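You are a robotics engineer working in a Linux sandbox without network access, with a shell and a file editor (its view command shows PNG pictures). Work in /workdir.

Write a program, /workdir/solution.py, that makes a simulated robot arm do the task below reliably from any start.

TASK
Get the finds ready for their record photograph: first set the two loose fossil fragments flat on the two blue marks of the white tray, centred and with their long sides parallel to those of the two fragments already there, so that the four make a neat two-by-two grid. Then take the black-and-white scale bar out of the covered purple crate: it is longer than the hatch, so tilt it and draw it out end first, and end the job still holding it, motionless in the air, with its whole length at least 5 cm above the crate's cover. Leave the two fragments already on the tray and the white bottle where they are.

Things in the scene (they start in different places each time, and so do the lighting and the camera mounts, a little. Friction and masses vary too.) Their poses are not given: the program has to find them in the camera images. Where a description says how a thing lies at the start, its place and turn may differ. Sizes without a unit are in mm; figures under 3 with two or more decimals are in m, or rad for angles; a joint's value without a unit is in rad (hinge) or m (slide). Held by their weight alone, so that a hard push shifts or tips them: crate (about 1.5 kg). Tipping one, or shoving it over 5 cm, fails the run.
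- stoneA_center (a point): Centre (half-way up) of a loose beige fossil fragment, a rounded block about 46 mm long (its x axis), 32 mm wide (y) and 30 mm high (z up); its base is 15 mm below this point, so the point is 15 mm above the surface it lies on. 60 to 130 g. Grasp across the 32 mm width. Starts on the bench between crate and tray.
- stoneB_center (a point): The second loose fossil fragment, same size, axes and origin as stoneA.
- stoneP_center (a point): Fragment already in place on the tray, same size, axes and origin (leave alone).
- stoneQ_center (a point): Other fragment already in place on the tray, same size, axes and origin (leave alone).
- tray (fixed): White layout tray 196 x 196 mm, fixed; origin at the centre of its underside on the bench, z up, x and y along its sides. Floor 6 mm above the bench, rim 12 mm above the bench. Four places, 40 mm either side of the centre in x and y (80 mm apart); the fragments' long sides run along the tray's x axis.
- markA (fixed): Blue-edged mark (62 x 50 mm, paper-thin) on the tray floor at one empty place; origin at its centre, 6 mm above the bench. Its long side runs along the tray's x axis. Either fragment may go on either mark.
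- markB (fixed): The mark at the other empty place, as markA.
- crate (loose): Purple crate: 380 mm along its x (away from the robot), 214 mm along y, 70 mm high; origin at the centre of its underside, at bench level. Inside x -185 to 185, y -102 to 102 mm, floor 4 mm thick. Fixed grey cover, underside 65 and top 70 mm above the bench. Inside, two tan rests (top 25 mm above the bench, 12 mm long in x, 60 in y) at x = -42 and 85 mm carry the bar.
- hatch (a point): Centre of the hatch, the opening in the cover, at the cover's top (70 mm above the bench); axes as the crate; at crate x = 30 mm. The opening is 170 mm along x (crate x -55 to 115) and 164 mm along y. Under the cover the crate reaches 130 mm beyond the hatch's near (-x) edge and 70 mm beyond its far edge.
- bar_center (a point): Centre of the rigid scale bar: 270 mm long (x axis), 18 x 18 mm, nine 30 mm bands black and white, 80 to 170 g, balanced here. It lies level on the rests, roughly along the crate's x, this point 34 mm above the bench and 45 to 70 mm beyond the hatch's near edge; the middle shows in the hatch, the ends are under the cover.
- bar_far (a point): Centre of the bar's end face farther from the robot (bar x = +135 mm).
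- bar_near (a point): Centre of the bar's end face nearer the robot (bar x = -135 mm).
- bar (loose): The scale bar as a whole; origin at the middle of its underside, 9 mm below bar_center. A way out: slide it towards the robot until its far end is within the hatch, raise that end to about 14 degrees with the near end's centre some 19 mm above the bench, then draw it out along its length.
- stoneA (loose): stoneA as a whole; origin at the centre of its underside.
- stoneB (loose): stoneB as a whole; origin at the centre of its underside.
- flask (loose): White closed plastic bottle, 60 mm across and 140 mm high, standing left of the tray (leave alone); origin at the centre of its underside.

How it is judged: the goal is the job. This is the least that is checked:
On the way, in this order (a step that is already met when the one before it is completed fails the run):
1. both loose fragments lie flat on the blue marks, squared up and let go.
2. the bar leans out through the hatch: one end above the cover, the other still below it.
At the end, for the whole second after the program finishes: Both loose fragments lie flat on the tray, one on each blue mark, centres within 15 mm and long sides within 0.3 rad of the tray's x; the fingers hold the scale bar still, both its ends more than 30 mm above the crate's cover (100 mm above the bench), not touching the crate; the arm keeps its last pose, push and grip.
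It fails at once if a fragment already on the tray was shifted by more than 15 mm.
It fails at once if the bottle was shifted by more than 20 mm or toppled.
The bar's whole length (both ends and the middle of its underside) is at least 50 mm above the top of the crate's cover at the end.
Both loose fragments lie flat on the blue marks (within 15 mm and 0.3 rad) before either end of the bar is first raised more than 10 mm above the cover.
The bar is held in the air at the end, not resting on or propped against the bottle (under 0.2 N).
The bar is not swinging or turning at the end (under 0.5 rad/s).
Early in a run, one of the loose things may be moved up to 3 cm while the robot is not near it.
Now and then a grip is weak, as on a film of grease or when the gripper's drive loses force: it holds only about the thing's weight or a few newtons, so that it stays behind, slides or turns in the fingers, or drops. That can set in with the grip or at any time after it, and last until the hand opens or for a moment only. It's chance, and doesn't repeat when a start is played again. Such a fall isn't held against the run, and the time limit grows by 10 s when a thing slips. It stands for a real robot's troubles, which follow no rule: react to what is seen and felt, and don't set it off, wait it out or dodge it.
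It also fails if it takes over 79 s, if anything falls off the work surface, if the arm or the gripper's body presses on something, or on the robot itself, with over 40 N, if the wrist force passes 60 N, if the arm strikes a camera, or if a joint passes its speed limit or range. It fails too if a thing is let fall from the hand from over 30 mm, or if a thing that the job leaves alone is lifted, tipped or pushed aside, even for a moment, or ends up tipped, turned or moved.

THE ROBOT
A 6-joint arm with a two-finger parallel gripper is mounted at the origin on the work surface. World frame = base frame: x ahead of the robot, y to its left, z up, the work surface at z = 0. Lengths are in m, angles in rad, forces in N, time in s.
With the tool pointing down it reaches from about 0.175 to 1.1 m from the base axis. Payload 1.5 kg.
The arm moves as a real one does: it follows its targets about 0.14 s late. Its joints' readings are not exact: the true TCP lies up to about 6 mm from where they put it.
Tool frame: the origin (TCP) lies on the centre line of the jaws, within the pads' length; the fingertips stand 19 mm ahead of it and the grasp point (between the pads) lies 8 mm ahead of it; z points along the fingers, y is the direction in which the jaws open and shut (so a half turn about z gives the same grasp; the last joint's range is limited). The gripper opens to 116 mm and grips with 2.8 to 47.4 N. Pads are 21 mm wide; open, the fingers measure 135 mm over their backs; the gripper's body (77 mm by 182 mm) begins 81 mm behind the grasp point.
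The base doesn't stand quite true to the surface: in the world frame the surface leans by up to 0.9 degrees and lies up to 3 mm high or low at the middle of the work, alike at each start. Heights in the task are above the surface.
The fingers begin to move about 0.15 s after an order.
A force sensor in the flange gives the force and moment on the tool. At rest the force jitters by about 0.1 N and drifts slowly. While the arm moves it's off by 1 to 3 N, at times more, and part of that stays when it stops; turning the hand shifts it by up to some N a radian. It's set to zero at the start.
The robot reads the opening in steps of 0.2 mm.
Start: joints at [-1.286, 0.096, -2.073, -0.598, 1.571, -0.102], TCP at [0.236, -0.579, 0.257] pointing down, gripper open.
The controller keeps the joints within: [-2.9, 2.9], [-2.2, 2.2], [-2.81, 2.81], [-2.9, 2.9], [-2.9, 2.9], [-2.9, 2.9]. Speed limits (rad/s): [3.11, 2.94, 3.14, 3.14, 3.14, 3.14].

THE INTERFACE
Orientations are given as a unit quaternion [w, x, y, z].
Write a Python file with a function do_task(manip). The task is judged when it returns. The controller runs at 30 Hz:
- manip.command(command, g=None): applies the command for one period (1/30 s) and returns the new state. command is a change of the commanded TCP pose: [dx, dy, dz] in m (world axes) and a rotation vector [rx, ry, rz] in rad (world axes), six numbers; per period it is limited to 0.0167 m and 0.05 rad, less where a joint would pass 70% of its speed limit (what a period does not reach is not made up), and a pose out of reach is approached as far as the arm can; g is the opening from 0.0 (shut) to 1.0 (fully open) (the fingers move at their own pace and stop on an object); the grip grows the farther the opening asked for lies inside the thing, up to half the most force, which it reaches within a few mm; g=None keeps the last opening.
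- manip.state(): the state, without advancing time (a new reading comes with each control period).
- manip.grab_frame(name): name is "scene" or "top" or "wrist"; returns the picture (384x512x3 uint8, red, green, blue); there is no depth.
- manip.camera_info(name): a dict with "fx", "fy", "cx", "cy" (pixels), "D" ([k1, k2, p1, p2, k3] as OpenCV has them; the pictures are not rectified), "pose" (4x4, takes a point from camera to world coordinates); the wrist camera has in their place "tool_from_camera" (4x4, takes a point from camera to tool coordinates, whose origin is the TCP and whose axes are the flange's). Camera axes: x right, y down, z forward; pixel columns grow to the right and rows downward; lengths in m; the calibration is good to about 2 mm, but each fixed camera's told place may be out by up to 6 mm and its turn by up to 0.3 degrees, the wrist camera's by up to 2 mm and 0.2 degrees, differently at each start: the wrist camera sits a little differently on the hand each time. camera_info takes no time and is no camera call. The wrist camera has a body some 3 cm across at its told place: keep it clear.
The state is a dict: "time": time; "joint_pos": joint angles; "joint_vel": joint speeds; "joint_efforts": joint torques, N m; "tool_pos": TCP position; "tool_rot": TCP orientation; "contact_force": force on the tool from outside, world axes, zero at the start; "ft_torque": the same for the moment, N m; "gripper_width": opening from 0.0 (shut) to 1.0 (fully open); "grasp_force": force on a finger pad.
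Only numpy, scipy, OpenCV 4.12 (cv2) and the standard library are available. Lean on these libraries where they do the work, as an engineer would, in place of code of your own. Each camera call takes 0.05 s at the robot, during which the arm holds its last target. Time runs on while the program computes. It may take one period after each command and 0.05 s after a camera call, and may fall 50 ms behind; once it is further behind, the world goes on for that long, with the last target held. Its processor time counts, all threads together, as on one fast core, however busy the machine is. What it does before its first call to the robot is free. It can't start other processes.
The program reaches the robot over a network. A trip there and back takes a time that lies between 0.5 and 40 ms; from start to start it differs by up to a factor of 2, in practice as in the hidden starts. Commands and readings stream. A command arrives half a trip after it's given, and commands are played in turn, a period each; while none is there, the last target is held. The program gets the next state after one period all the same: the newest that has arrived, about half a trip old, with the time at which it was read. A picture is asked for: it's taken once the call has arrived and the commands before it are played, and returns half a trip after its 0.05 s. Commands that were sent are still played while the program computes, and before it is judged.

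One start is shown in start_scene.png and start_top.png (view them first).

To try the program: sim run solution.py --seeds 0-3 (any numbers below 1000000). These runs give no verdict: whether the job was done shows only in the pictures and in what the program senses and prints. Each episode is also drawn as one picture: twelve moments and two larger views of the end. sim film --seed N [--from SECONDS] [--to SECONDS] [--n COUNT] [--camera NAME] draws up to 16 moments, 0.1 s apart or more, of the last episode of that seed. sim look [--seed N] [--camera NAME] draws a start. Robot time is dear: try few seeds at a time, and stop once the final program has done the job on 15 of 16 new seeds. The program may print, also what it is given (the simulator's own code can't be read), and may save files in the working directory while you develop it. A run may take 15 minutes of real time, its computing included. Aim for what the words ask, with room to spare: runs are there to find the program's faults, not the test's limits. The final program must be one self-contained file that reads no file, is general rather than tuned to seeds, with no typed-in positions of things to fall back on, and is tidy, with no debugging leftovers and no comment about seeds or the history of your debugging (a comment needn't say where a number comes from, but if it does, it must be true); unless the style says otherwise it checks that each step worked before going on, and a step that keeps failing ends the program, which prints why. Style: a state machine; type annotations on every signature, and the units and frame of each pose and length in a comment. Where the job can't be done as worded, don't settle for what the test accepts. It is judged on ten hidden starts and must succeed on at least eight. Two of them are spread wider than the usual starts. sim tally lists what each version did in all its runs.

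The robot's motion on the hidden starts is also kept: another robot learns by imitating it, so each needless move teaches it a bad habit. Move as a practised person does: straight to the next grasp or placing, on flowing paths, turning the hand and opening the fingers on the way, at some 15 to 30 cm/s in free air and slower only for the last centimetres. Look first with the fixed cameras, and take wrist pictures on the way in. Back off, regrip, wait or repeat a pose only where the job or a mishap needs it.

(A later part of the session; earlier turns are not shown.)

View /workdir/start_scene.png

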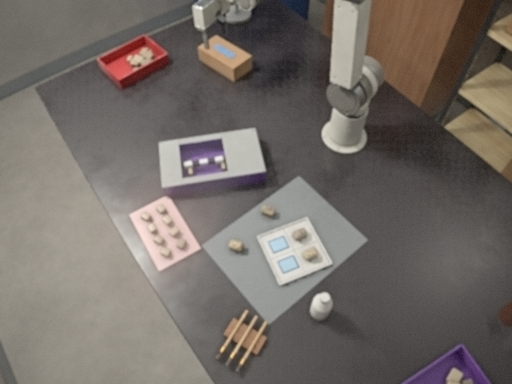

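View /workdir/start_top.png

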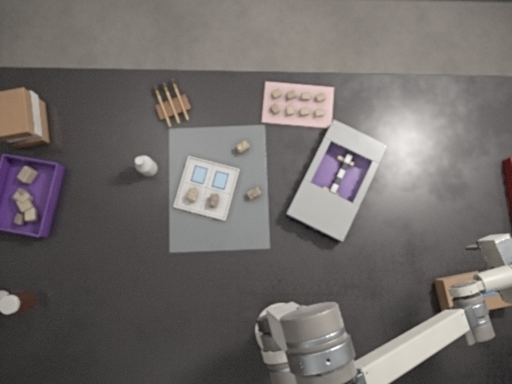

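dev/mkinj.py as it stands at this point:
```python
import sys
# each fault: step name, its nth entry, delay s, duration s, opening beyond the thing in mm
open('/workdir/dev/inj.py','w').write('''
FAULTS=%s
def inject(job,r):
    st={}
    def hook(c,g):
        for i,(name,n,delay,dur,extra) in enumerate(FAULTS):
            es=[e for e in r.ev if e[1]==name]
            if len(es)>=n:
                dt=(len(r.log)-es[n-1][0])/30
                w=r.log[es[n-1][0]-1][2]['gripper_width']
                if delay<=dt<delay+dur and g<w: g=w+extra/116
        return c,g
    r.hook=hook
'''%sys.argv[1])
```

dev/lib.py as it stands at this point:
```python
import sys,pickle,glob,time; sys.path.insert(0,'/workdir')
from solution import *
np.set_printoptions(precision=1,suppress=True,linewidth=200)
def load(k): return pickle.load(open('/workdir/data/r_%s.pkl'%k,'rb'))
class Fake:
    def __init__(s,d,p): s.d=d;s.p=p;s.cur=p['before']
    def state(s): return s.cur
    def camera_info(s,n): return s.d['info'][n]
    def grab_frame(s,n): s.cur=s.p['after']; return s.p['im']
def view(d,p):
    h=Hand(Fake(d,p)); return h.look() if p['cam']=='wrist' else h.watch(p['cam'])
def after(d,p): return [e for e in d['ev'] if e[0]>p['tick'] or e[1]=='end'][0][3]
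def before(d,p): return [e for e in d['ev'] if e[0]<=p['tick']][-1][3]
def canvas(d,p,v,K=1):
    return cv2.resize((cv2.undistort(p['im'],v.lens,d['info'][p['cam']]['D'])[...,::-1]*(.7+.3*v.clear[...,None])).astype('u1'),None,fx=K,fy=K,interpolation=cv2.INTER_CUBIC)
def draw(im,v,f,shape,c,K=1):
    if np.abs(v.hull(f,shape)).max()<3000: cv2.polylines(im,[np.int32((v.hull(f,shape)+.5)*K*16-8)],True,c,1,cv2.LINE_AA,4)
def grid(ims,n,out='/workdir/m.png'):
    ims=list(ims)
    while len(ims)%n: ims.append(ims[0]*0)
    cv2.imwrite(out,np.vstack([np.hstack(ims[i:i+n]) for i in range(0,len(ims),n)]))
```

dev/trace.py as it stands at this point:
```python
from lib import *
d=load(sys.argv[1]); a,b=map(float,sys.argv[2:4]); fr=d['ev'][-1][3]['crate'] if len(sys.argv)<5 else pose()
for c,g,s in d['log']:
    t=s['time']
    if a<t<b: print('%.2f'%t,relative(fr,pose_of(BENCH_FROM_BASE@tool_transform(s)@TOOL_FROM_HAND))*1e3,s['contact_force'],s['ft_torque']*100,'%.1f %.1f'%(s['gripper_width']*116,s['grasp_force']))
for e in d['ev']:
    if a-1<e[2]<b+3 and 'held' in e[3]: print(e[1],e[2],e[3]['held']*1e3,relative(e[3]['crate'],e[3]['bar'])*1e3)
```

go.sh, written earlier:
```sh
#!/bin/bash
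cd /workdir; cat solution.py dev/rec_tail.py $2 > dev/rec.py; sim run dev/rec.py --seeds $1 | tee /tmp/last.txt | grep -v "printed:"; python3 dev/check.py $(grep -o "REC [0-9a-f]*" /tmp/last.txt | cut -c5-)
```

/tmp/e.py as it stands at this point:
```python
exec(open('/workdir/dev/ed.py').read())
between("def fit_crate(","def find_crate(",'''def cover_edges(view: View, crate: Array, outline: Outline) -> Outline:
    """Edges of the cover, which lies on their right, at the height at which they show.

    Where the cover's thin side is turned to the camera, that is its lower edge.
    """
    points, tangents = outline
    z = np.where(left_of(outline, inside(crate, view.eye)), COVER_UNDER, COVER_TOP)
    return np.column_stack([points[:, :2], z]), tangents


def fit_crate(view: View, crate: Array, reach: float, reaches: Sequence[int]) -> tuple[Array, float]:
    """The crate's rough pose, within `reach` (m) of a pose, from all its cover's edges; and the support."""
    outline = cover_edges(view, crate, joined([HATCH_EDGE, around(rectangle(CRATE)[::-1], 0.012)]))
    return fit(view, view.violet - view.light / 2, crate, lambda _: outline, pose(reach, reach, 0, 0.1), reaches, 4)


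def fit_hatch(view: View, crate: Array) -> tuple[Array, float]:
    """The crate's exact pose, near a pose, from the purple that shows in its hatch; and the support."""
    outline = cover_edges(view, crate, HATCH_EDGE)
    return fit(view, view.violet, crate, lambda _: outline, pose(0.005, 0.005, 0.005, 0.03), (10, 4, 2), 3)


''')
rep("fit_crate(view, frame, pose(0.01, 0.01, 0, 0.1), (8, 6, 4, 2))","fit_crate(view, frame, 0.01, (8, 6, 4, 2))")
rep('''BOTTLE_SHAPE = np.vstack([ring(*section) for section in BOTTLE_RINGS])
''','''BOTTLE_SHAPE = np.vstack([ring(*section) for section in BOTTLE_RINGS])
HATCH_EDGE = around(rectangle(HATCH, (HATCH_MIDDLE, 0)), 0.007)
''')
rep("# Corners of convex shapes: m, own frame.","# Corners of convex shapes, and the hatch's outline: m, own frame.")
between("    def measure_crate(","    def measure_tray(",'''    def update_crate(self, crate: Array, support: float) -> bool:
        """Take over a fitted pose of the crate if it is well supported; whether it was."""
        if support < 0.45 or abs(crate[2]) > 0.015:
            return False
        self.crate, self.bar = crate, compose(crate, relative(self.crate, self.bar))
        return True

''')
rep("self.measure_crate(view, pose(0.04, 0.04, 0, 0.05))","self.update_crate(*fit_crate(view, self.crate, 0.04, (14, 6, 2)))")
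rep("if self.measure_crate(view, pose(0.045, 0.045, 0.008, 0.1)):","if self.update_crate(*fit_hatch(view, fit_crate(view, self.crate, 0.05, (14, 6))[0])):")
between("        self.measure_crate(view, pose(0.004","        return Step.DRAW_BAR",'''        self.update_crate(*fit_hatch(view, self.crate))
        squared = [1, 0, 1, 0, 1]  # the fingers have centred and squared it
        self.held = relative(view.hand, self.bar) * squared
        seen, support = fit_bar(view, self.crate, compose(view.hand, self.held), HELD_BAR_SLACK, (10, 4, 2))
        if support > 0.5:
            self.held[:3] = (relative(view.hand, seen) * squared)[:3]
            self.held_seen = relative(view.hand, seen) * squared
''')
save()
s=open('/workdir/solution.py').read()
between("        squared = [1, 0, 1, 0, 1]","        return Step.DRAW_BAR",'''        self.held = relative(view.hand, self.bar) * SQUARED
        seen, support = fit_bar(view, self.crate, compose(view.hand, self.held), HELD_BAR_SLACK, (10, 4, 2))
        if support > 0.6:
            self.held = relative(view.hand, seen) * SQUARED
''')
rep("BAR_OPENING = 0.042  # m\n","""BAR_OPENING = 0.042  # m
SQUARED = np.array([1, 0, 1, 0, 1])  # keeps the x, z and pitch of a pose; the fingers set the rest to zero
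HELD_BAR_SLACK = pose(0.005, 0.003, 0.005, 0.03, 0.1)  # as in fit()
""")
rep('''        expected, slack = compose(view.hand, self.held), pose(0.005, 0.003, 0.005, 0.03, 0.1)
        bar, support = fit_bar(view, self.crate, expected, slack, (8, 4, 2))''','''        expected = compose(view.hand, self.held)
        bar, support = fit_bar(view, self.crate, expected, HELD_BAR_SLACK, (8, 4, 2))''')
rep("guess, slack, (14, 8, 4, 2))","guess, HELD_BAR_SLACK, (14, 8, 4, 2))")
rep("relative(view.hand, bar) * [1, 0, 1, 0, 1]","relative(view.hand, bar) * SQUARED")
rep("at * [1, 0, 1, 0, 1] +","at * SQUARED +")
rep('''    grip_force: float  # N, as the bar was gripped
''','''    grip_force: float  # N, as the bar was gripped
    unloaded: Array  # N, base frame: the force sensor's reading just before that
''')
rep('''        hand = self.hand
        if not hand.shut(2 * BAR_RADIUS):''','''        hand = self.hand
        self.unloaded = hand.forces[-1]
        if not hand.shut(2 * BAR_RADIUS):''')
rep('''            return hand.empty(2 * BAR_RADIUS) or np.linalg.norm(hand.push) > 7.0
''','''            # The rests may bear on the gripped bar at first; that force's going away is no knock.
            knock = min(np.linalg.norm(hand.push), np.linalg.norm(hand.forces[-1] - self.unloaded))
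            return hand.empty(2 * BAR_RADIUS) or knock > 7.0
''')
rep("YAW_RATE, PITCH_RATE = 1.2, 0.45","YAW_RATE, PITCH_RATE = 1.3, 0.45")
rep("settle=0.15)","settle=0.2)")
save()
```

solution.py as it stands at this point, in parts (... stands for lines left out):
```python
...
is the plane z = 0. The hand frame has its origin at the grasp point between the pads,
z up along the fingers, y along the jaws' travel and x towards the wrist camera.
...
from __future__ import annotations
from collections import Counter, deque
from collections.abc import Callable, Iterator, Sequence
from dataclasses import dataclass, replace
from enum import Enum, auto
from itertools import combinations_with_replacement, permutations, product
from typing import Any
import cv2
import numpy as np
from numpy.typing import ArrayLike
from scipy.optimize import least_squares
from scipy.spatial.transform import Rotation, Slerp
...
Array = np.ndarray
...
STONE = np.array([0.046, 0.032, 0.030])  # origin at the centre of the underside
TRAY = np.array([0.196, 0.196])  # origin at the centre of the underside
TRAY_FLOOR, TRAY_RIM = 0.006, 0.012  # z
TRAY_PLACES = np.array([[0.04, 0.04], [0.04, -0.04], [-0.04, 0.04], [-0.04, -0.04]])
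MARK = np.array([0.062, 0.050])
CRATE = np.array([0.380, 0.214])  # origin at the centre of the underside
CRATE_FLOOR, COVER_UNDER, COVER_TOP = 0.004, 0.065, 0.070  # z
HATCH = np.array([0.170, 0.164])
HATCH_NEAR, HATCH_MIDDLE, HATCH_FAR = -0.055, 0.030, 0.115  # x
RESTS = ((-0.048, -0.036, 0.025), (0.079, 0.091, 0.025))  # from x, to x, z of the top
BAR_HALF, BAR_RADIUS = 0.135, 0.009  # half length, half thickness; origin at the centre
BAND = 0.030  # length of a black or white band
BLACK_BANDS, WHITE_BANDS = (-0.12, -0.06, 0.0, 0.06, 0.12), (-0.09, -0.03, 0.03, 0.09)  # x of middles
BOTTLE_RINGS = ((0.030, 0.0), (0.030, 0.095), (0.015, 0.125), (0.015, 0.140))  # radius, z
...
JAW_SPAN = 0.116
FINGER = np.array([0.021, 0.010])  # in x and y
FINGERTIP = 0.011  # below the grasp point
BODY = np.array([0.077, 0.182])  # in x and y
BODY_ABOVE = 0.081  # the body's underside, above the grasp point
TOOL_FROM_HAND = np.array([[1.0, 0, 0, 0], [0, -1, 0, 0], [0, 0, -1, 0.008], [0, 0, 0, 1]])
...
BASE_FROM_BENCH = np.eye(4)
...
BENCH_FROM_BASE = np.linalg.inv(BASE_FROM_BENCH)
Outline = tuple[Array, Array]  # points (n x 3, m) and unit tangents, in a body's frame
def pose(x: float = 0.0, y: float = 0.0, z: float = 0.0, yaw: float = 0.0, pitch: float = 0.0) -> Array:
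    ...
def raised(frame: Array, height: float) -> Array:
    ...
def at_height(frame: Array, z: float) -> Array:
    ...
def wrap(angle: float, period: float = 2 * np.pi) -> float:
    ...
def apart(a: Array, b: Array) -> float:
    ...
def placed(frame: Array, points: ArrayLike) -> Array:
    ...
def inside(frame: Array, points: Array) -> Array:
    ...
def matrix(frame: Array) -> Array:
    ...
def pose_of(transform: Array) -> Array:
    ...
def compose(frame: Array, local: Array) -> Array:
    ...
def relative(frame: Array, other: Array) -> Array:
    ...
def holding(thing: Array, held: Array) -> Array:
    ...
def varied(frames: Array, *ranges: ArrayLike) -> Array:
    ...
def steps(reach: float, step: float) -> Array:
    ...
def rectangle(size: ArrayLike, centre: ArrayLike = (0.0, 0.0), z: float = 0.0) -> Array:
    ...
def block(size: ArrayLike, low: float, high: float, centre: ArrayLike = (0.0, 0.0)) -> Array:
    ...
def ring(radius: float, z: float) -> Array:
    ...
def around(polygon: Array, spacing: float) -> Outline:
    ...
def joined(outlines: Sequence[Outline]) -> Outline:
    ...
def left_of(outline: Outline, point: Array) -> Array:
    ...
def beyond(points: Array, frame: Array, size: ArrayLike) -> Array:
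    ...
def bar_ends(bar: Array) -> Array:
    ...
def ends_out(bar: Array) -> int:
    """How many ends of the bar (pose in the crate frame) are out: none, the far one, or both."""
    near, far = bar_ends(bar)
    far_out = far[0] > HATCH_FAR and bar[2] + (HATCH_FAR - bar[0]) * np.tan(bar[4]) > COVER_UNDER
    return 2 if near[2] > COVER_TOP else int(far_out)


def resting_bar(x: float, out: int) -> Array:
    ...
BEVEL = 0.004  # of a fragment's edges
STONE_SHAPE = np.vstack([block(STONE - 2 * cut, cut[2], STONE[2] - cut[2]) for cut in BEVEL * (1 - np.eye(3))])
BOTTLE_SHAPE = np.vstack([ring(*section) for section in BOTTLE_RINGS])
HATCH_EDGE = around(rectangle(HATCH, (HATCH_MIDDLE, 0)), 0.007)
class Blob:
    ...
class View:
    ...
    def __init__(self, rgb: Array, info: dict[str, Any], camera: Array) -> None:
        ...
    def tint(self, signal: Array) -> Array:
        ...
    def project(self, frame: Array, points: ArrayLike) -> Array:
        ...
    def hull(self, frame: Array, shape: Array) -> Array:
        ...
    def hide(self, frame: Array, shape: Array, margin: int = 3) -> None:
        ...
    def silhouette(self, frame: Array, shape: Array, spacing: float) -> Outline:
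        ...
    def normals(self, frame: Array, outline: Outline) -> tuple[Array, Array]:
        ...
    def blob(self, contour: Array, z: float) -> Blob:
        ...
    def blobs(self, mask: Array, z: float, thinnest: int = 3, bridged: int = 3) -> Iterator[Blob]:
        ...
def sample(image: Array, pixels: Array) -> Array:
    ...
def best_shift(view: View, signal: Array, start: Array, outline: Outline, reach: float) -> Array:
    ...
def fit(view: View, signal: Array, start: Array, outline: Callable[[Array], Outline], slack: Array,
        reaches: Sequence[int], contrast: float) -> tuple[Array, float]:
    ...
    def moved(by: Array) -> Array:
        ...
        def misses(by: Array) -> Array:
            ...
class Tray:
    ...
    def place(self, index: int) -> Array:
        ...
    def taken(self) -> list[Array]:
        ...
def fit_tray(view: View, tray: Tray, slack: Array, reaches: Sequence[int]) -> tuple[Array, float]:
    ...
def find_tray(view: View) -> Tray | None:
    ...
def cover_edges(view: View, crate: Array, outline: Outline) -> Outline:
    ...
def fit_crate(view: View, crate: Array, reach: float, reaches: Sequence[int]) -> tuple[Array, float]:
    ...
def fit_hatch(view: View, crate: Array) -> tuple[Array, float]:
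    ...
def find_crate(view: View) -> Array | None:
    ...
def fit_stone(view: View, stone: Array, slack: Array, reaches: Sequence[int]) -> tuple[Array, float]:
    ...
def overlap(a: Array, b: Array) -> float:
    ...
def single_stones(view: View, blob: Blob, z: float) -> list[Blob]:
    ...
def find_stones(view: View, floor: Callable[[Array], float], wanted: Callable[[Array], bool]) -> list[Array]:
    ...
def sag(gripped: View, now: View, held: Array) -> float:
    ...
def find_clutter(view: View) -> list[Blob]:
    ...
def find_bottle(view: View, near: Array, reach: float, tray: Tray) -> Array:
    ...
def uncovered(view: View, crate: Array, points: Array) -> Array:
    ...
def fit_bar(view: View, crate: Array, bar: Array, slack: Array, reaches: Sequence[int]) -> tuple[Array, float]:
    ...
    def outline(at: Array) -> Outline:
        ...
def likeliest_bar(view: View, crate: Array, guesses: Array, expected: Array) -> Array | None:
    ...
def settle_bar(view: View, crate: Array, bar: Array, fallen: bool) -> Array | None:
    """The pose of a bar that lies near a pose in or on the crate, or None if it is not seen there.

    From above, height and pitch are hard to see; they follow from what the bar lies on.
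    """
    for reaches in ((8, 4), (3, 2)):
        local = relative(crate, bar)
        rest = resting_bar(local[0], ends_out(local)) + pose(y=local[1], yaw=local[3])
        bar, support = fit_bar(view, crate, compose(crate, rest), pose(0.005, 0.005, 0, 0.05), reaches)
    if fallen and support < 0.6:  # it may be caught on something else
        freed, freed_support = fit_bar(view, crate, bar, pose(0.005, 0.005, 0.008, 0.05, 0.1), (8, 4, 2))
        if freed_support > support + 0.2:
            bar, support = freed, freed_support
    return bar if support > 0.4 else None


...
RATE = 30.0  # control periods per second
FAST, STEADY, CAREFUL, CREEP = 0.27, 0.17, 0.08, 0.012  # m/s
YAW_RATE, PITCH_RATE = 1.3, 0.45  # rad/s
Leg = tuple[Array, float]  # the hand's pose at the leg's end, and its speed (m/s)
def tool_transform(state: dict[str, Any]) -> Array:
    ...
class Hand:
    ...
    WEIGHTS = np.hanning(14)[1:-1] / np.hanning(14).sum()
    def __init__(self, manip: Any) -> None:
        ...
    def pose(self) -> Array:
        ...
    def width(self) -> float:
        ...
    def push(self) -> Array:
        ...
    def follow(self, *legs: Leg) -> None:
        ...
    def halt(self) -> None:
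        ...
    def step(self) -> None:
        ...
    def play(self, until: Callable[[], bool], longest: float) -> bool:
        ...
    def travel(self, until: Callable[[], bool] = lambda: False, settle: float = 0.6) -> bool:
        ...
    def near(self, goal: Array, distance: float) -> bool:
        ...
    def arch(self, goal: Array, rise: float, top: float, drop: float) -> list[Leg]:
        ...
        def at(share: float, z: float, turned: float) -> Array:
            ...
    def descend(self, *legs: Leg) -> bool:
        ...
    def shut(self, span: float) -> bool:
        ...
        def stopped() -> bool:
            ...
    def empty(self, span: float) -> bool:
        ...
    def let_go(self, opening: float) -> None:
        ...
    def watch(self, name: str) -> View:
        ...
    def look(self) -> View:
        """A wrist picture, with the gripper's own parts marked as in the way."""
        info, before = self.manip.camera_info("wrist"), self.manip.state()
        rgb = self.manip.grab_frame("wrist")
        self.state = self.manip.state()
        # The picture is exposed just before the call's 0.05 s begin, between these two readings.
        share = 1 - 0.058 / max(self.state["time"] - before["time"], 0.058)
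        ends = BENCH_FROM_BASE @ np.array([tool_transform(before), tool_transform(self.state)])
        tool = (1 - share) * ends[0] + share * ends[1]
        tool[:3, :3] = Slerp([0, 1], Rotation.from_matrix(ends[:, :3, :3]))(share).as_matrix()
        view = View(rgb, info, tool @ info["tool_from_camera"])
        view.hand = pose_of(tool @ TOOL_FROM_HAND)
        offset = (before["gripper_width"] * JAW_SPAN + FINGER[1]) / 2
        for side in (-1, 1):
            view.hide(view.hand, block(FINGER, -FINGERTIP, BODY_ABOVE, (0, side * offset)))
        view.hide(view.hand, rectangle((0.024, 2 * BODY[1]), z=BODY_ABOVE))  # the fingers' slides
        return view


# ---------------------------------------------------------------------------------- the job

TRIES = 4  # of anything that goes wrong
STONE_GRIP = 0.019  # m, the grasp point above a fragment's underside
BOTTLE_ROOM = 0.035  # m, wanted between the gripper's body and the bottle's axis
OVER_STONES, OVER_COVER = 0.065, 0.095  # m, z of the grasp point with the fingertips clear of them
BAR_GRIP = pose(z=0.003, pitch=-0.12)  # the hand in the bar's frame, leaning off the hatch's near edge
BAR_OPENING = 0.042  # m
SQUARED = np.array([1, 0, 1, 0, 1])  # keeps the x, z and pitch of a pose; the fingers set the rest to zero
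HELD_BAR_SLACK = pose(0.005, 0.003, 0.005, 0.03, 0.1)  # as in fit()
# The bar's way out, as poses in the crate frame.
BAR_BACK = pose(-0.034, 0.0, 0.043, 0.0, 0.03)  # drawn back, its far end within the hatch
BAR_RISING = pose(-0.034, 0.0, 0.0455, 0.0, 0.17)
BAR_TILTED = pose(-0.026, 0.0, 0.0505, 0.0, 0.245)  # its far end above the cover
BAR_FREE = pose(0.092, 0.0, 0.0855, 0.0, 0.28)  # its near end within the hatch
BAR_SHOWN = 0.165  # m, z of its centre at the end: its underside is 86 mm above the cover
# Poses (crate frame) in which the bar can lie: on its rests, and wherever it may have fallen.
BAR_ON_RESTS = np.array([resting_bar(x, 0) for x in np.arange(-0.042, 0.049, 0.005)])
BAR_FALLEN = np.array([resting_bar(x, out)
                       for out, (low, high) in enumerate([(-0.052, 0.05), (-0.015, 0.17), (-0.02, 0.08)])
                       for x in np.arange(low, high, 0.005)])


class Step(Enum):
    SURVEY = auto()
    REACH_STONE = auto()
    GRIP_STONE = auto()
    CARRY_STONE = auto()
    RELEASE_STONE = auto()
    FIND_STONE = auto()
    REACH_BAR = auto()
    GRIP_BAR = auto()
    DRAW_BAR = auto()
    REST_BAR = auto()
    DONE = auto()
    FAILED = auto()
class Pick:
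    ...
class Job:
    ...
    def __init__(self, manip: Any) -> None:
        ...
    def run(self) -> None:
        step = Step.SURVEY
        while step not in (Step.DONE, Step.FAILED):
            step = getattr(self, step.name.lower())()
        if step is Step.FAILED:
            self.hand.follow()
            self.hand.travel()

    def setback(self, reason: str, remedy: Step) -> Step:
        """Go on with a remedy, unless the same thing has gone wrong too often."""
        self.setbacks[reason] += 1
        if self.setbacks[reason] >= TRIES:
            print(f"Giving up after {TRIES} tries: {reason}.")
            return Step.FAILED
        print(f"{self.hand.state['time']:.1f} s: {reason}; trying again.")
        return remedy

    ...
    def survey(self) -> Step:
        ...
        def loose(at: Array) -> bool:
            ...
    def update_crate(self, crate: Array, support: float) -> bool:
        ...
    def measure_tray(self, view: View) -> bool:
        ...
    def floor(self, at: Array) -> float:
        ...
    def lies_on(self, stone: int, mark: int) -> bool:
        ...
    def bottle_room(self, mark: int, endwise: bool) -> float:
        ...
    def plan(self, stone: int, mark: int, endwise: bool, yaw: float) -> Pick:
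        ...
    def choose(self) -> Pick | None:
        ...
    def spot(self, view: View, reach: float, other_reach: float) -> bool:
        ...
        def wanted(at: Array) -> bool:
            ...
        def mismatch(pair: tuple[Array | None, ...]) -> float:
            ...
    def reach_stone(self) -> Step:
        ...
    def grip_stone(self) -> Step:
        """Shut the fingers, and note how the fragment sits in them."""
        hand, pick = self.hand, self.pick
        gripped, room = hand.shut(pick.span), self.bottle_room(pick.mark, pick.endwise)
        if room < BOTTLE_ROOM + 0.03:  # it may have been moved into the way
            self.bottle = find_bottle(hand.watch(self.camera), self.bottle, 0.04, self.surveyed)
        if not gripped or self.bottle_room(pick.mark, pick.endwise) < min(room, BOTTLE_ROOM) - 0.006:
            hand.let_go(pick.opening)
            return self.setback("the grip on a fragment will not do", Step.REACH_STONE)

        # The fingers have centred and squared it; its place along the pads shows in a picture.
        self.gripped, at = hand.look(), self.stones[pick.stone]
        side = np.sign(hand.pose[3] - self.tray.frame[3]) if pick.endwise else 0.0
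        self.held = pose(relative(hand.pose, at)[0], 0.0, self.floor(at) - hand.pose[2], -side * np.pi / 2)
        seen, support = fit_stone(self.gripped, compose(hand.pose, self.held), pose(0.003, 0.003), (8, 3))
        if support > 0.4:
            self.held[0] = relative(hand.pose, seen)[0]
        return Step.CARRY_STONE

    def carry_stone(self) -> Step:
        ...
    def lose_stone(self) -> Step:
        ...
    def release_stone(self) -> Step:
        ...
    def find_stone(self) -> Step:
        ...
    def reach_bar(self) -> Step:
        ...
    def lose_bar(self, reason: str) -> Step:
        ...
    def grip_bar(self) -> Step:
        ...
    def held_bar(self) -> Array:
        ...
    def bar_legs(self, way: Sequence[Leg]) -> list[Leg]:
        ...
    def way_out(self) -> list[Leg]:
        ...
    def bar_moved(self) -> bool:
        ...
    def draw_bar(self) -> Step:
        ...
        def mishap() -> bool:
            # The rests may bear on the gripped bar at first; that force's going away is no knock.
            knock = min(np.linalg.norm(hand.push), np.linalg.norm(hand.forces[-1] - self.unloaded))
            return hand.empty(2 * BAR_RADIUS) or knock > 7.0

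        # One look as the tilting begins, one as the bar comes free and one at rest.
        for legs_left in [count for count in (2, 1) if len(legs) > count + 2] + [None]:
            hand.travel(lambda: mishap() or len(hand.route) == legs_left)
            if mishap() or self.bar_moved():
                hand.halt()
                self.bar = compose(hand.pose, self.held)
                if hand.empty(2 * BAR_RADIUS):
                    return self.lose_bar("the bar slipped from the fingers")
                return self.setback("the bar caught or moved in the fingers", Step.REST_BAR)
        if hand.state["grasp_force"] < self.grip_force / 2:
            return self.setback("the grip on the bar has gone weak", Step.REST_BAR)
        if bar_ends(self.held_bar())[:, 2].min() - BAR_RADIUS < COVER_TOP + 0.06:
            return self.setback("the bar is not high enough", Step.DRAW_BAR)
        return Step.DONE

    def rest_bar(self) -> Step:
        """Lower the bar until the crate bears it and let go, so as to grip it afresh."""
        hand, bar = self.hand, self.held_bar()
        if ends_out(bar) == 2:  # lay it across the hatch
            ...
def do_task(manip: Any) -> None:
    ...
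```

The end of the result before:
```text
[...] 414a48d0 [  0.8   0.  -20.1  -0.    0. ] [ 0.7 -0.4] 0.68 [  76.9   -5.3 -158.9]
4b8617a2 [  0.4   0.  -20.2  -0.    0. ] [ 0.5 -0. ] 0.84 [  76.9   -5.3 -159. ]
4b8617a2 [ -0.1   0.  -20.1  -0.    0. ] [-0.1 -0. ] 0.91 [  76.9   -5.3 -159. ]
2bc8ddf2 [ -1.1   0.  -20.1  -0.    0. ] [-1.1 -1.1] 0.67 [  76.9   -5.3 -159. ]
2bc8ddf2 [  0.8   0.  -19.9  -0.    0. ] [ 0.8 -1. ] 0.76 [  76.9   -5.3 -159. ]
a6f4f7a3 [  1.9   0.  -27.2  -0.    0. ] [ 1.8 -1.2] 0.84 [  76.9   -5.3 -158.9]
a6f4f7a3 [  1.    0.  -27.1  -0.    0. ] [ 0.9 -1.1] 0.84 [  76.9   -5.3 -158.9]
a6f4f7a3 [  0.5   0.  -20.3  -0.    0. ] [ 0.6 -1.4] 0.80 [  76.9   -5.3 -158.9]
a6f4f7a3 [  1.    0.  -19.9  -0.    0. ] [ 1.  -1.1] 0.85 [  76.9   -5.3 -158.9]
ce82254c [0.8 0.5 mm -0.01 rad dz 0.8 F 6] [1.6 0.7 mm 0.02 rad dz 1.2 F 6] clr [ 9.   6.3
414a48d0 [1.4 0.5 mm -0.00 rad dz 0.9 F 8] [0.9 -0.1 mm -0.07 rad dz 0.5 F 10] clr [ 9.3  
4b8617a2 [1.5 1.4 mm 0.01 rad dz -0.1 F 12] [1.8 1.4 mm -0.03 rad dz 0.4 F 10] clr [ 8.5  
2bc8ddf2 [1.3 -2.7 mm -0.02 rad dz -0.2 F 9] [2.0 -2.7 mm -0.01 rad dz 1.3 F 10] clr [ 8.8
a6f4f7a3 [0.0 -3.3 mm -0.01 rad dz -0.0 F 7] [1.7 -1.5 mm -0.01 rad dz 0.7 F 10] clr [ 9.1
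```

```bash
cd /workdir; cat > /tmp/e.py <<'E'
exec(open('/workdir/dev/ed.py').read())
rep("far_out = far[0] > HATCH_FAR and","far_out = far[0] > HATCH_FAR - 0.012 and")
between('''    """The pose of a bar that lies near a pose in or on''','''    if fallen and support < 0.6''','''    """The exact pose of a bar that lies near a resting pose, or None if it is not seen there.

    From above, height and pitch are hard to see; they follow from what the bar lies on.
    """
    level = pose(0.005, 0.005, 0, 0.05)  # slack, as in fit()
    bar, support = fit_bar(view, crate, bar, level, (8, 4, 2))
    local = relative(crate, bar)
    rest = compose(crate, resting_bar(local[0], ends_out(local)) + pose(y=local[1], yaw=local[3]))
    rested, rested_support = fit_bar(view, crate, rest, level, (3, 2))
    if rested_support > support - 0.1:
        bar, support = rested, rested_support
''')
rep("(-0.015, 0.17)","(-0.018, 0.17)")
rep('''            self.held[0] = relative(hand.pose, seen)[0]
''','''            self.held[:2] = relative(hand.pose, seen)[:2]
''')
rep("# The fingers have centred and squared it; its place along the pads shows in a picture.","# The fingers have squared it. Its place is taken from the camera that will see the mark.")
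rep('''            return self.setback("the grip on a fragment will not do", Step.REACH_STONE)
''','''            return self.setback("the grip on a fragment will not do", Step.REACH_STONE)
        if pick.stone in self.fallen and hand.width < (STONE[1] + STONE[2]) / 2:
            hand.let_go(pick.opening)
            return self.give_up("a fragment has rolled onto its side in its fall")
''')
rep('''    def setback(self''','''    def give_up(self, reason: str) -> Step:
        print(f"Giving up: {reason}.")
        return Step.FAILED

    def setback(self''')
rep('''            print(f"Giving up after {TRIES} tries: {reason}.")
            return Step.FAILED
''','''            return self.give_up(f"{reason}, {TRIES} times over")
''')
rep('''            if mishap() or self.bar_moved():
                hand.halt()
                self.bar = compose(hand.pose, self.held)
                if hand.empty(2 * BAR_RADIUS):
                    return self.lose_bar("the bar slipped from the fingers")
                return self.setback("the bar caught or moved in the fingers", Step.REST_BAR)
''','''            if hand.empty(2 * BAR_RADIUS):
                hand.follow()
                self.bar = compose(hand.pose, self.held)
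                return self.lose_bar("the bar slipped from the fingers")
            if mishap():
                hand.halt()
                hand.step()
                self.bar_moved()
                return self.setback("the bar caught on the crate", Step.REST_BAR)
            if self.bar_moved():
                hand.halt()
                return self.setback("the bar moved in the fingers", Step.REST_BAR)
''')
save()
E
python3 /tmp/e.py
python3 dev/mkinj.py "[('carry_stone',1,1.1,0.15,2),('draw_bar',1,2.7,0.2,3)]"; dev/go.sh 301 dev/inj.py
python3 dev/mkinj.py "[('carry_stone',2,1.3,0.15,2),('draw_bar',1,2.5,1.5,-0.08)]"; dev/go.sh 302 dev/inj.py
```

```text
seed 301: ran (36.99 s, 0.68 s of it while the program computed)
  peaks (forces smoothed over 0.04 s; joint_speed as a share of its limit): {'wrist_N': 7.01, 'joint_speed': 0.57}
    5.7 s: a fragment slipped from the fingers; trying again.
    25.9 s: the bar slipped from the fingers; trying again.
    26.7 s: the bar is not to be seen; trying again.
    30.3 s: the bar slipped from the fingers; trying again.
    REC c73088b1 survey@0.0 reach_stone@0.1 grip_stone@3.7 carry_stone@4.2 find_stone@5.7 reach_stone@6.8 grip_stone@8.2 carry_stone@8.7 release_stone@11.4 reach_stone@11.8 grip_stone@14.3 carry_stone@14.8 release_stone@17.9 reach_stone@18.3 reach_bar@18.3 grip_bar@22.0 draw_bar@22.6 reach_bar@25.9 reach_bar@26.8 grip_bar@29.2 draw_bar@29.7 reach_bar@30.3 grip_bar@33.3 draw_bar@33.8 end@35.6
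seed 301 drawn, picture: /workdir/pics/film_15_301.png
1 run
c73088b1 [1.4 -2.2 mm 0.03 rad dz -0.5 F 9] [0.3 -0.2 mm -0.00 rad dz 1.2 F 2] clr [  7.4  -1.3  -2.  137.1 128.  123.5] held [ -1.2  -7.1 118.9] last look [-0.1 -0.   0.2] 0.98 above 84 z 1.7 1.1
seed 302: ran (26.5 s, 0.27 s of it while the program computed)
  peaks (forces smoothed over 0.04 s; joint_speed as a share of its limit): {'wrist_N': 13.39, 'joint_speed': 0.31}
    19.1 s: the grip on the bar has gone weak; trying again.
    REC b252d22e survey@0.0 reach_stone@0.1 grip_stone@3.7 carry_stone@4.2 release_stone@6.8 reach_stone@7.2 grip_stone@9.4 carry_stone@9.9 release_stone@11.6 reach_stone@12.0 reach_bar@12.0 grip_bar@15.1 draw_bar@15.6 rest_bar@19.1 reach_bar@21.6 grip_bar@23.4 draw_bar@23.9 end@25.1
seed 302 drawn, picture: /workdir/pics/film_16_302.png
1 run
b252d22e [-0.4 -0.5 mm -0.00 rad dz 1.5 F 4] [-5.2 -1.1 mm -0.04 rad dz 5.9 F 14] clr [-2.5 -2.3 62.9 76.6 73.  76.5] held [ -0.1 -11.2 121.1] last look [-0.  -0.1 -1.2] 1.00 above 85 z 3.0 1.1
```

```bash
cd /workdir; cat > dev/viewt.py <<'E'
from lib import *
ims=[]
for spec in sys.argv[1:]:
  k,a0,b0=spec.split(':'); d=load(k)
  for p in d['pics']:
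    if not float(a0)<p['before']['time']<float(b0): continue
    v=view(d,p); im=canvas(d,p,v); a=after(d,p)
    a=[e for e in d['ev'] if e[2]>=p['after']['time']-.001 or e[1]=='end'][0][3]
    for i in a['marks']: draw(im,v,Tray(a['tray'],a['marks']).place(i),rectangle(MARK),(0,0,255))
    draw(im,v,a['crate'],rectangle((.17,.164),(.03,0),.065),(0,255,0))
    if p['tag'] in('draw_bar','grip_bar'): draw(im,v,compose(v.hand,a['held']),rectangle((.27,.018),z=.009),(0,255,255))
    elif p['tag']=='reach_bar': draw(im,v,a['bar'],rectangle((.27,.018),z=.009),(0,0,255)); print(p['before']['time'],relative(a['crate'],a['bar'])*1e3)
    elif p['tag']!='carry_stone':
        for s in a['stones']: draw(im,v,s,STONE_SHAPE,(0,255,0))
    cv2.putText(im,'%s %.1f'%(p['tag'],p['before']['time']),(5,20),0,.6,(0,255,255)); ims.append(im)
grid(ims,4)
E
python3 dev/viewt.py c73088b1:5:9 c73088b1:24:40 b252d22e:10:12.5 b252d22e:19:30; python3 dev/trace.py c73088b1 29.2 30.5;  sim film --seed 301 --from 25.2 --to 31 --n 16
```

View /workdir/m.png

```text
26.6 [ 93.1  -1.8 153.7 -49.2  31. ]
27.4667 [ 90.6  -1.   68.6 -35.3 432. ]
31.5 [ 90.7  -0.3  68.7 -44.1 432. ]
22.4333 [30.7 -4.  79.  23.8  0. ]
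29.22 [ 89.4  -2.   81.4 -36.5 312.9] [ 2.8 -0.5  0.8] [ -0.   25.1 -13.6] 42.1 0.0
29.25 [ 89.4  -1.8  79.3 -36.2 312.9] [ 2.7 -1.   0.6] [ -1.8  23.7 -13. ] 42.1 0.0
29.28 [ 89.4  -1.7  77.4 -36.  312.8] [ 3.1 -0.4  0.5] [ -2.3  23.6 -13.2] 42.1 0.0
29.32 [ 89.3  -1.6  76.  -35.9 312.6] [ 3.2 -0.3  0.4] [ -2.5  24.3 -13.4] 42.1 0.0
29.35 [ 89.3  -1.5  74.9 -35.7 312.7] [ 3.  -0.1  0.3] [ -1.9  24.3 -13.6] 41.5 0.0
29.38 [ 89.3  -1.4  74.3 -35.7 312.8] [ 3.5 -0.4  0.6] [ -1.8  23.8 -13.1] 39.2 0.0
29.42 [ 89.3  -1.4  73.9 -35.5 313. ] [ 3.4 -0.3  0.3] [ -2.4  23.2 -11.6] 35.7 0.0
29.45 [ 89.4  -1.5  73.9 -35.5 313.3] [ 3.7 -0.5  0.5] [ -3.7  23.1 -12.9] 32.0 0.0
29.48 [ 89.4  -1.5  73.9 -35.4 313.7] [ 3.2 -0.7  0.9] [ -1.6  22.6 -12.7] 27.9 0.0
29.52 [ 89.5  -1.5  74.  -35.4 314. ] [ 3.4 -0.8  0.4] [  0.2  22.7 -13.2] 23.6 0.0
29.55 [ 89.5  -1.6  74.  -35.4 314.2] [ 3.6 -0.6  0.6] [ -1.4  23.5 -13.4] 19.3 0.0
29.58 [ 89.5  -1.6  74.1 -35.3 314.3] [ 4.1 -0.8  0.4] [ -1.1  19.7 -14.6] 17.8 23.7
29.62 [ 89.5  -1.6  74.1 -35.3 314.3] [ 3.5 -0.4  0.2] [  0.8  21.9 -14. ] 17.8 23.7
29.65 [ 89.5  -1.6  74.1 -35.3 314.4] [ 3.7 -0.6  0.4] [  0.1  21.5 -14. ] 17.8 23.7
29.73 [ 89.5  -1.6  74.1 -35.3 314.4] [ 3.7 -0.6  0.1] [  0.2  23.2 -14.6] 17.8 23.7
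29.77 [ 89.5  -1.6  74.1 -35.2 314.4] [ 3.9 -0.6  0.6] [ -4.8  10.4 -13.6] 18.0 17.7
29.80 [ 89.5  -1.5  74.  -35.3 314.5] [ 4.5 -0.9  0.3] [ -4.9   6.8 -12.3] 18.0 8.6
29.83 [ 89.4  -1.4  74.  -35.2 314.4] [ 4.3 -1.1  0.9] [ -9.2   8.6 -11.9] 18.0 7.2
29.87 [ 89.3  -1.4  73.9 -35.3 314.3] [ 3.9 -0.8  0.9] [-11.7   9.8 -14.1] 18.0 6.9
29.90 [ 89.3  -1.3  73.9 -35.2 314.2] [ 4.  -1.1  0.8] [-10.1  11.  -13.4] 18.0 6.8
29.93 [ 89.2  -1.3  73.9 -35.3 314.2] [ 4.  -1.1  0.8] [-11.4  11.  -13.2] 18.0 6.8
29.97 [ 89.2  -1.3  73.9 -35.3 314.2] [ 4.3 -1.   0.6] [-11.   10.5 -14.1] 18.0 6.8
30.00 [ 89.2  -1.2  74.1 -34.9 314.4] [ 4.1 -0.4 -0.1] [ -4.1  23.6 -13.3] 18.0 6.8
30.03 [ 89.1  -1.   74.6 -34.8 313.4] [ 3.9 -0.7 -0.3] [ -7.2  22.1 -14. ] 18.0 6.8
30.07 [ 88.8  -0.7  75.5 -34.8 311.6] [ 3.9 -1.1 -0.6] [ -8.3  23.9 -14.5] 18.0 6.8
30.10 [ 88.5  -0.5  77.  -34.8 309.8] [ 4.1 -1.  -1. ] [ -7.5  23.2 -14.6] 18.0 6.8
30.13 [ 88.1  -0.3  79.  -34.9 307.2] [ 3.7 -0.6 -1.2] [ -3.   22.4 -11.9] 18.0 6.8
30.17 [ 87.3  -0.5  81.2 -35.6 302.6] [ 3.7 -0.7 -0.6] [ -3.2  21.1 -11.4] 18.0 6.8
30.20 [ 86.1  -0.6  83.5 -36.4 296.4] [ 4.2 -0.7  0.2] [ -1.1  20.  -11.5] 17.8 6.8
30.23 [ 84.6  -0.6  85.5 -37.3 287.9] [ 4.1 -0.7 -0.5] [ -3.3  22.  -11.8] 17.6 6.8
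30.27 [ 83.5  -0.6  87.6 -38.8 277.7] [ 4.  -1.1  0.2] [ -2.1  22.9 -13.4] 14.7 0.1
30.30 [ 82.8  -0.6  90.  -39.8 266.5] [ 3.3 -0.5 -0. ] [ -6.2  23.7 -13.5] 11.3 0.0
30.33 [ 82.6  -0.7  92.6 -40.3 254.4] [ 3.6 -0.5 -0.2] [ -4.6  21.9 -12. ] 9.7 0.0
30.37 [ 82.6  -0.9  95.5 -40.6 241.7] [ 3.6 -0.9 -0.7] [ -4.4  20.3 -12.9] 8.9 0.0
30.40 [ 83.   -1.1  98.6 -40.6 228.7] [ 3.5 -1.2 -0.7] [ -3.3  18.4 -12. ] 8.4 0.0
30.43 [ 83.3  -1.4 101.7 -40.6 215.2] [ 2.9 -1.4 -0.8] [ -2.9  16.9 -12.2] 8.2 0.0
30.47 [ 83.7  -1.6 104.8 -40.4 201.3] [ 3.4 -1.7 -0.6] [ -2.2  13.6 -10.7] 8.7 0.0
grip_bar 29.1833 [ -0.4   0.   -7.8   0.  118.1] [ 90.6  -1.   68.6 -35.3 432. ]
draw_bar 29.7 [ -1.3   0.   -7.4  -0.  118. ] [ 90.6  -1.   68.6 -35.3 432. ]
reach_bar 30.3 [ -1.3   0.   -7.4  -0.  118. ] [ 83.5  -0.7  82.5 -38.7 384.4]
grip_bar 33.2667 [ -1.3   0.   -7.4  -0.  118. ] [ 90.7  -0.3  68.7 -44.1 432. ]
picture: /workdir/pics/part_1_301.png
```

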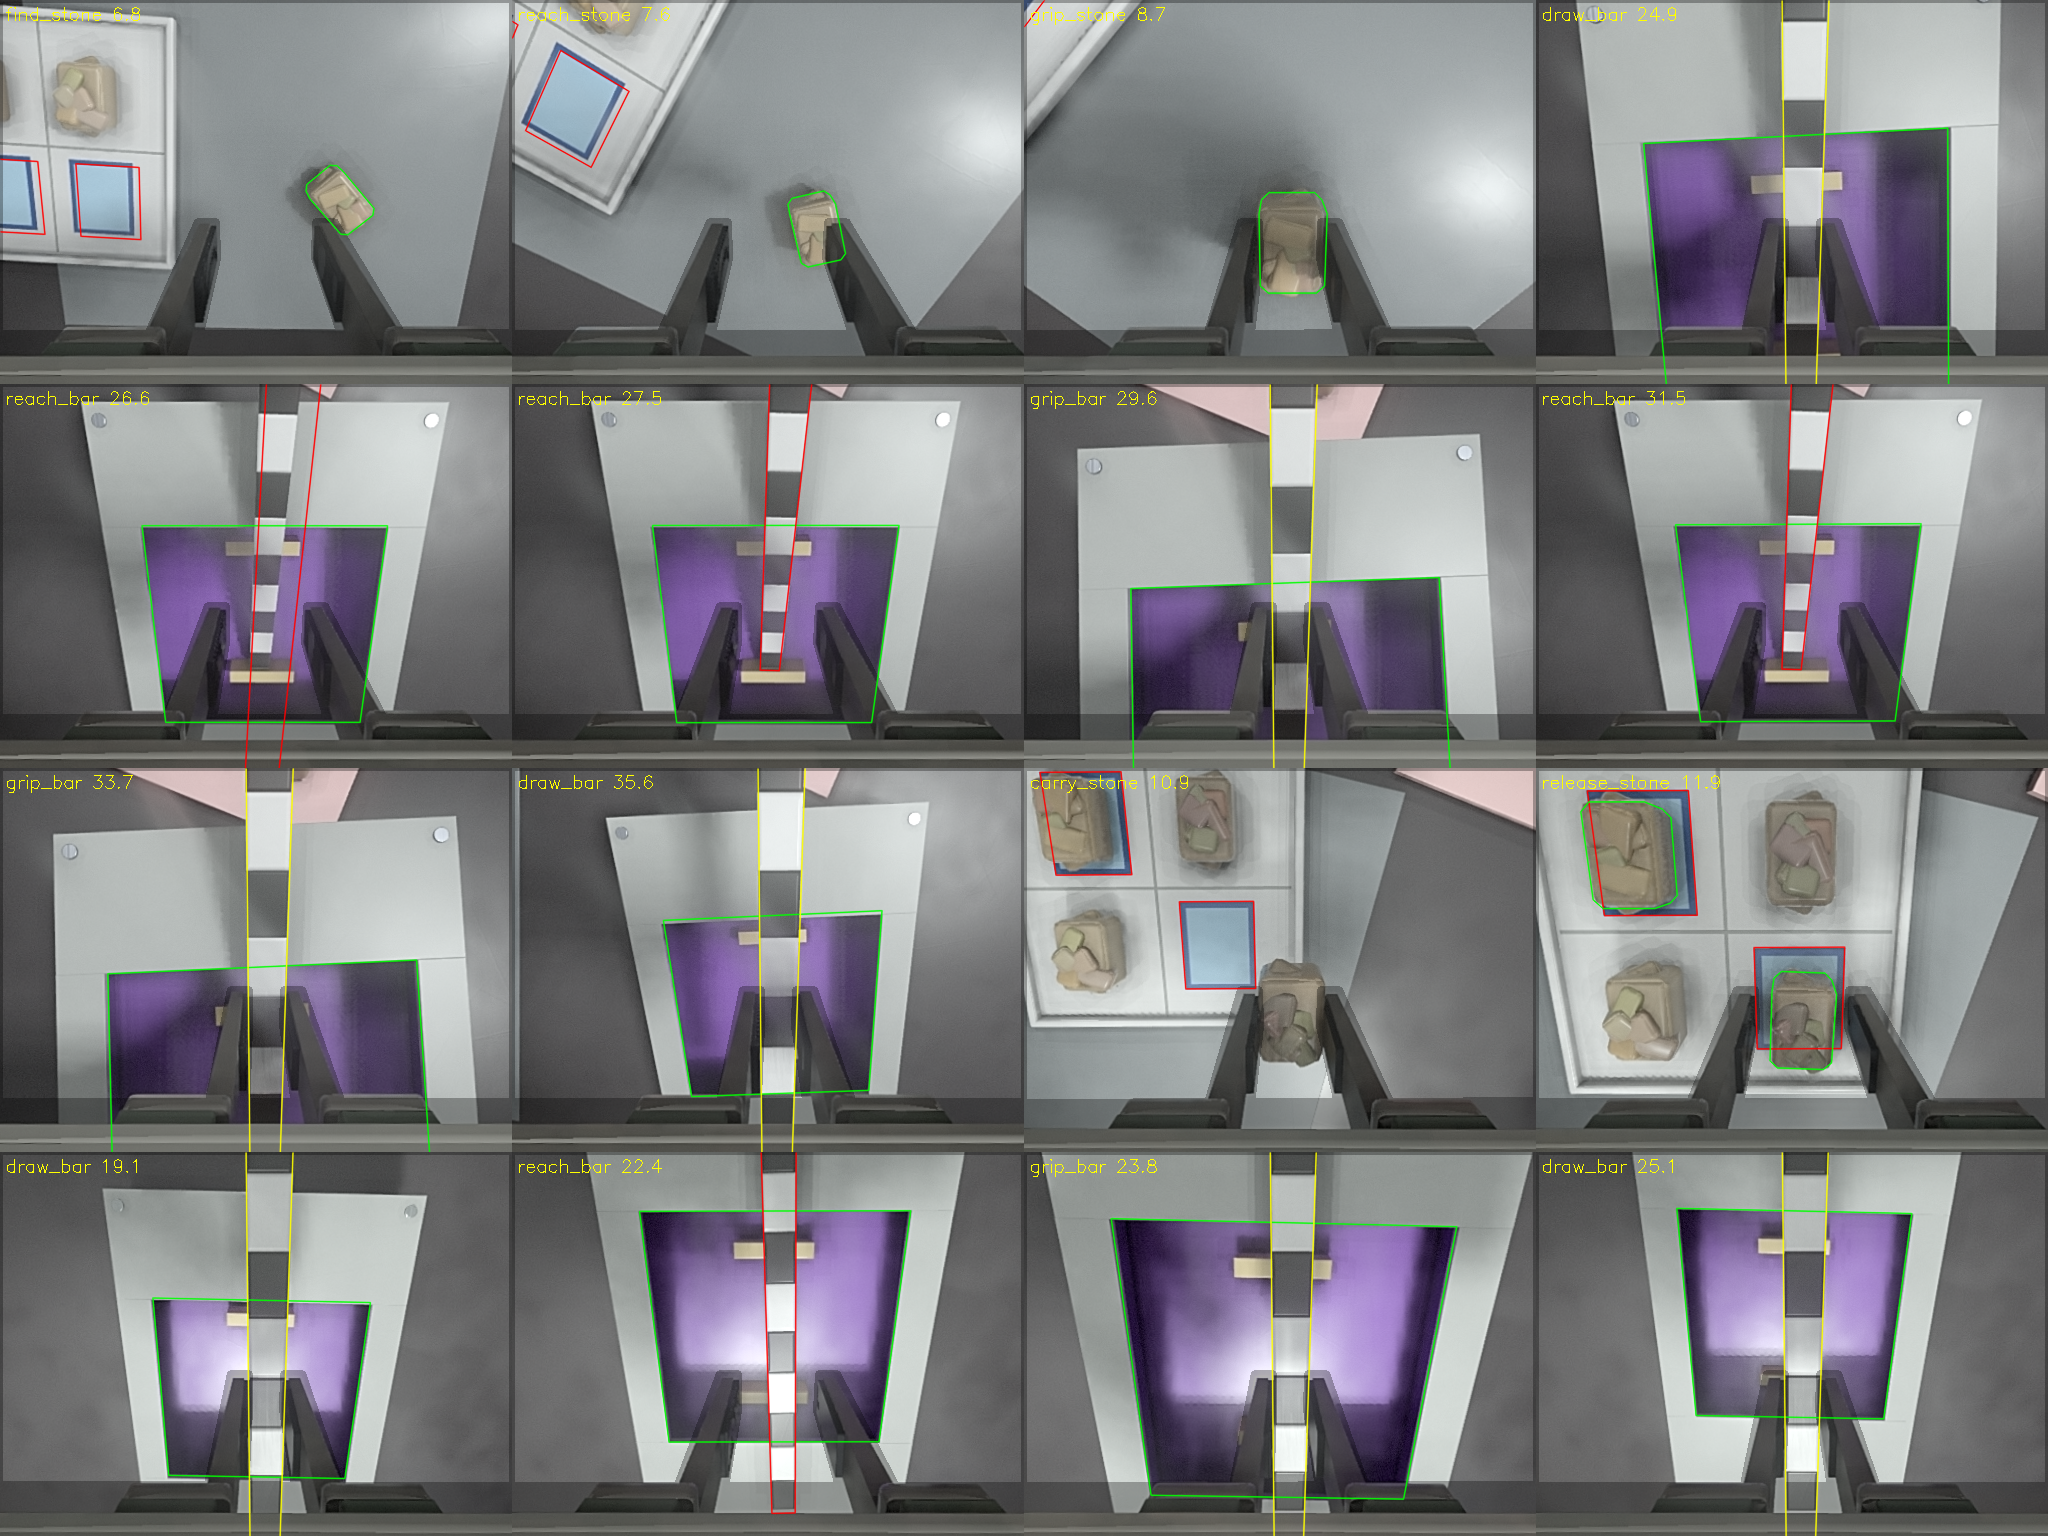

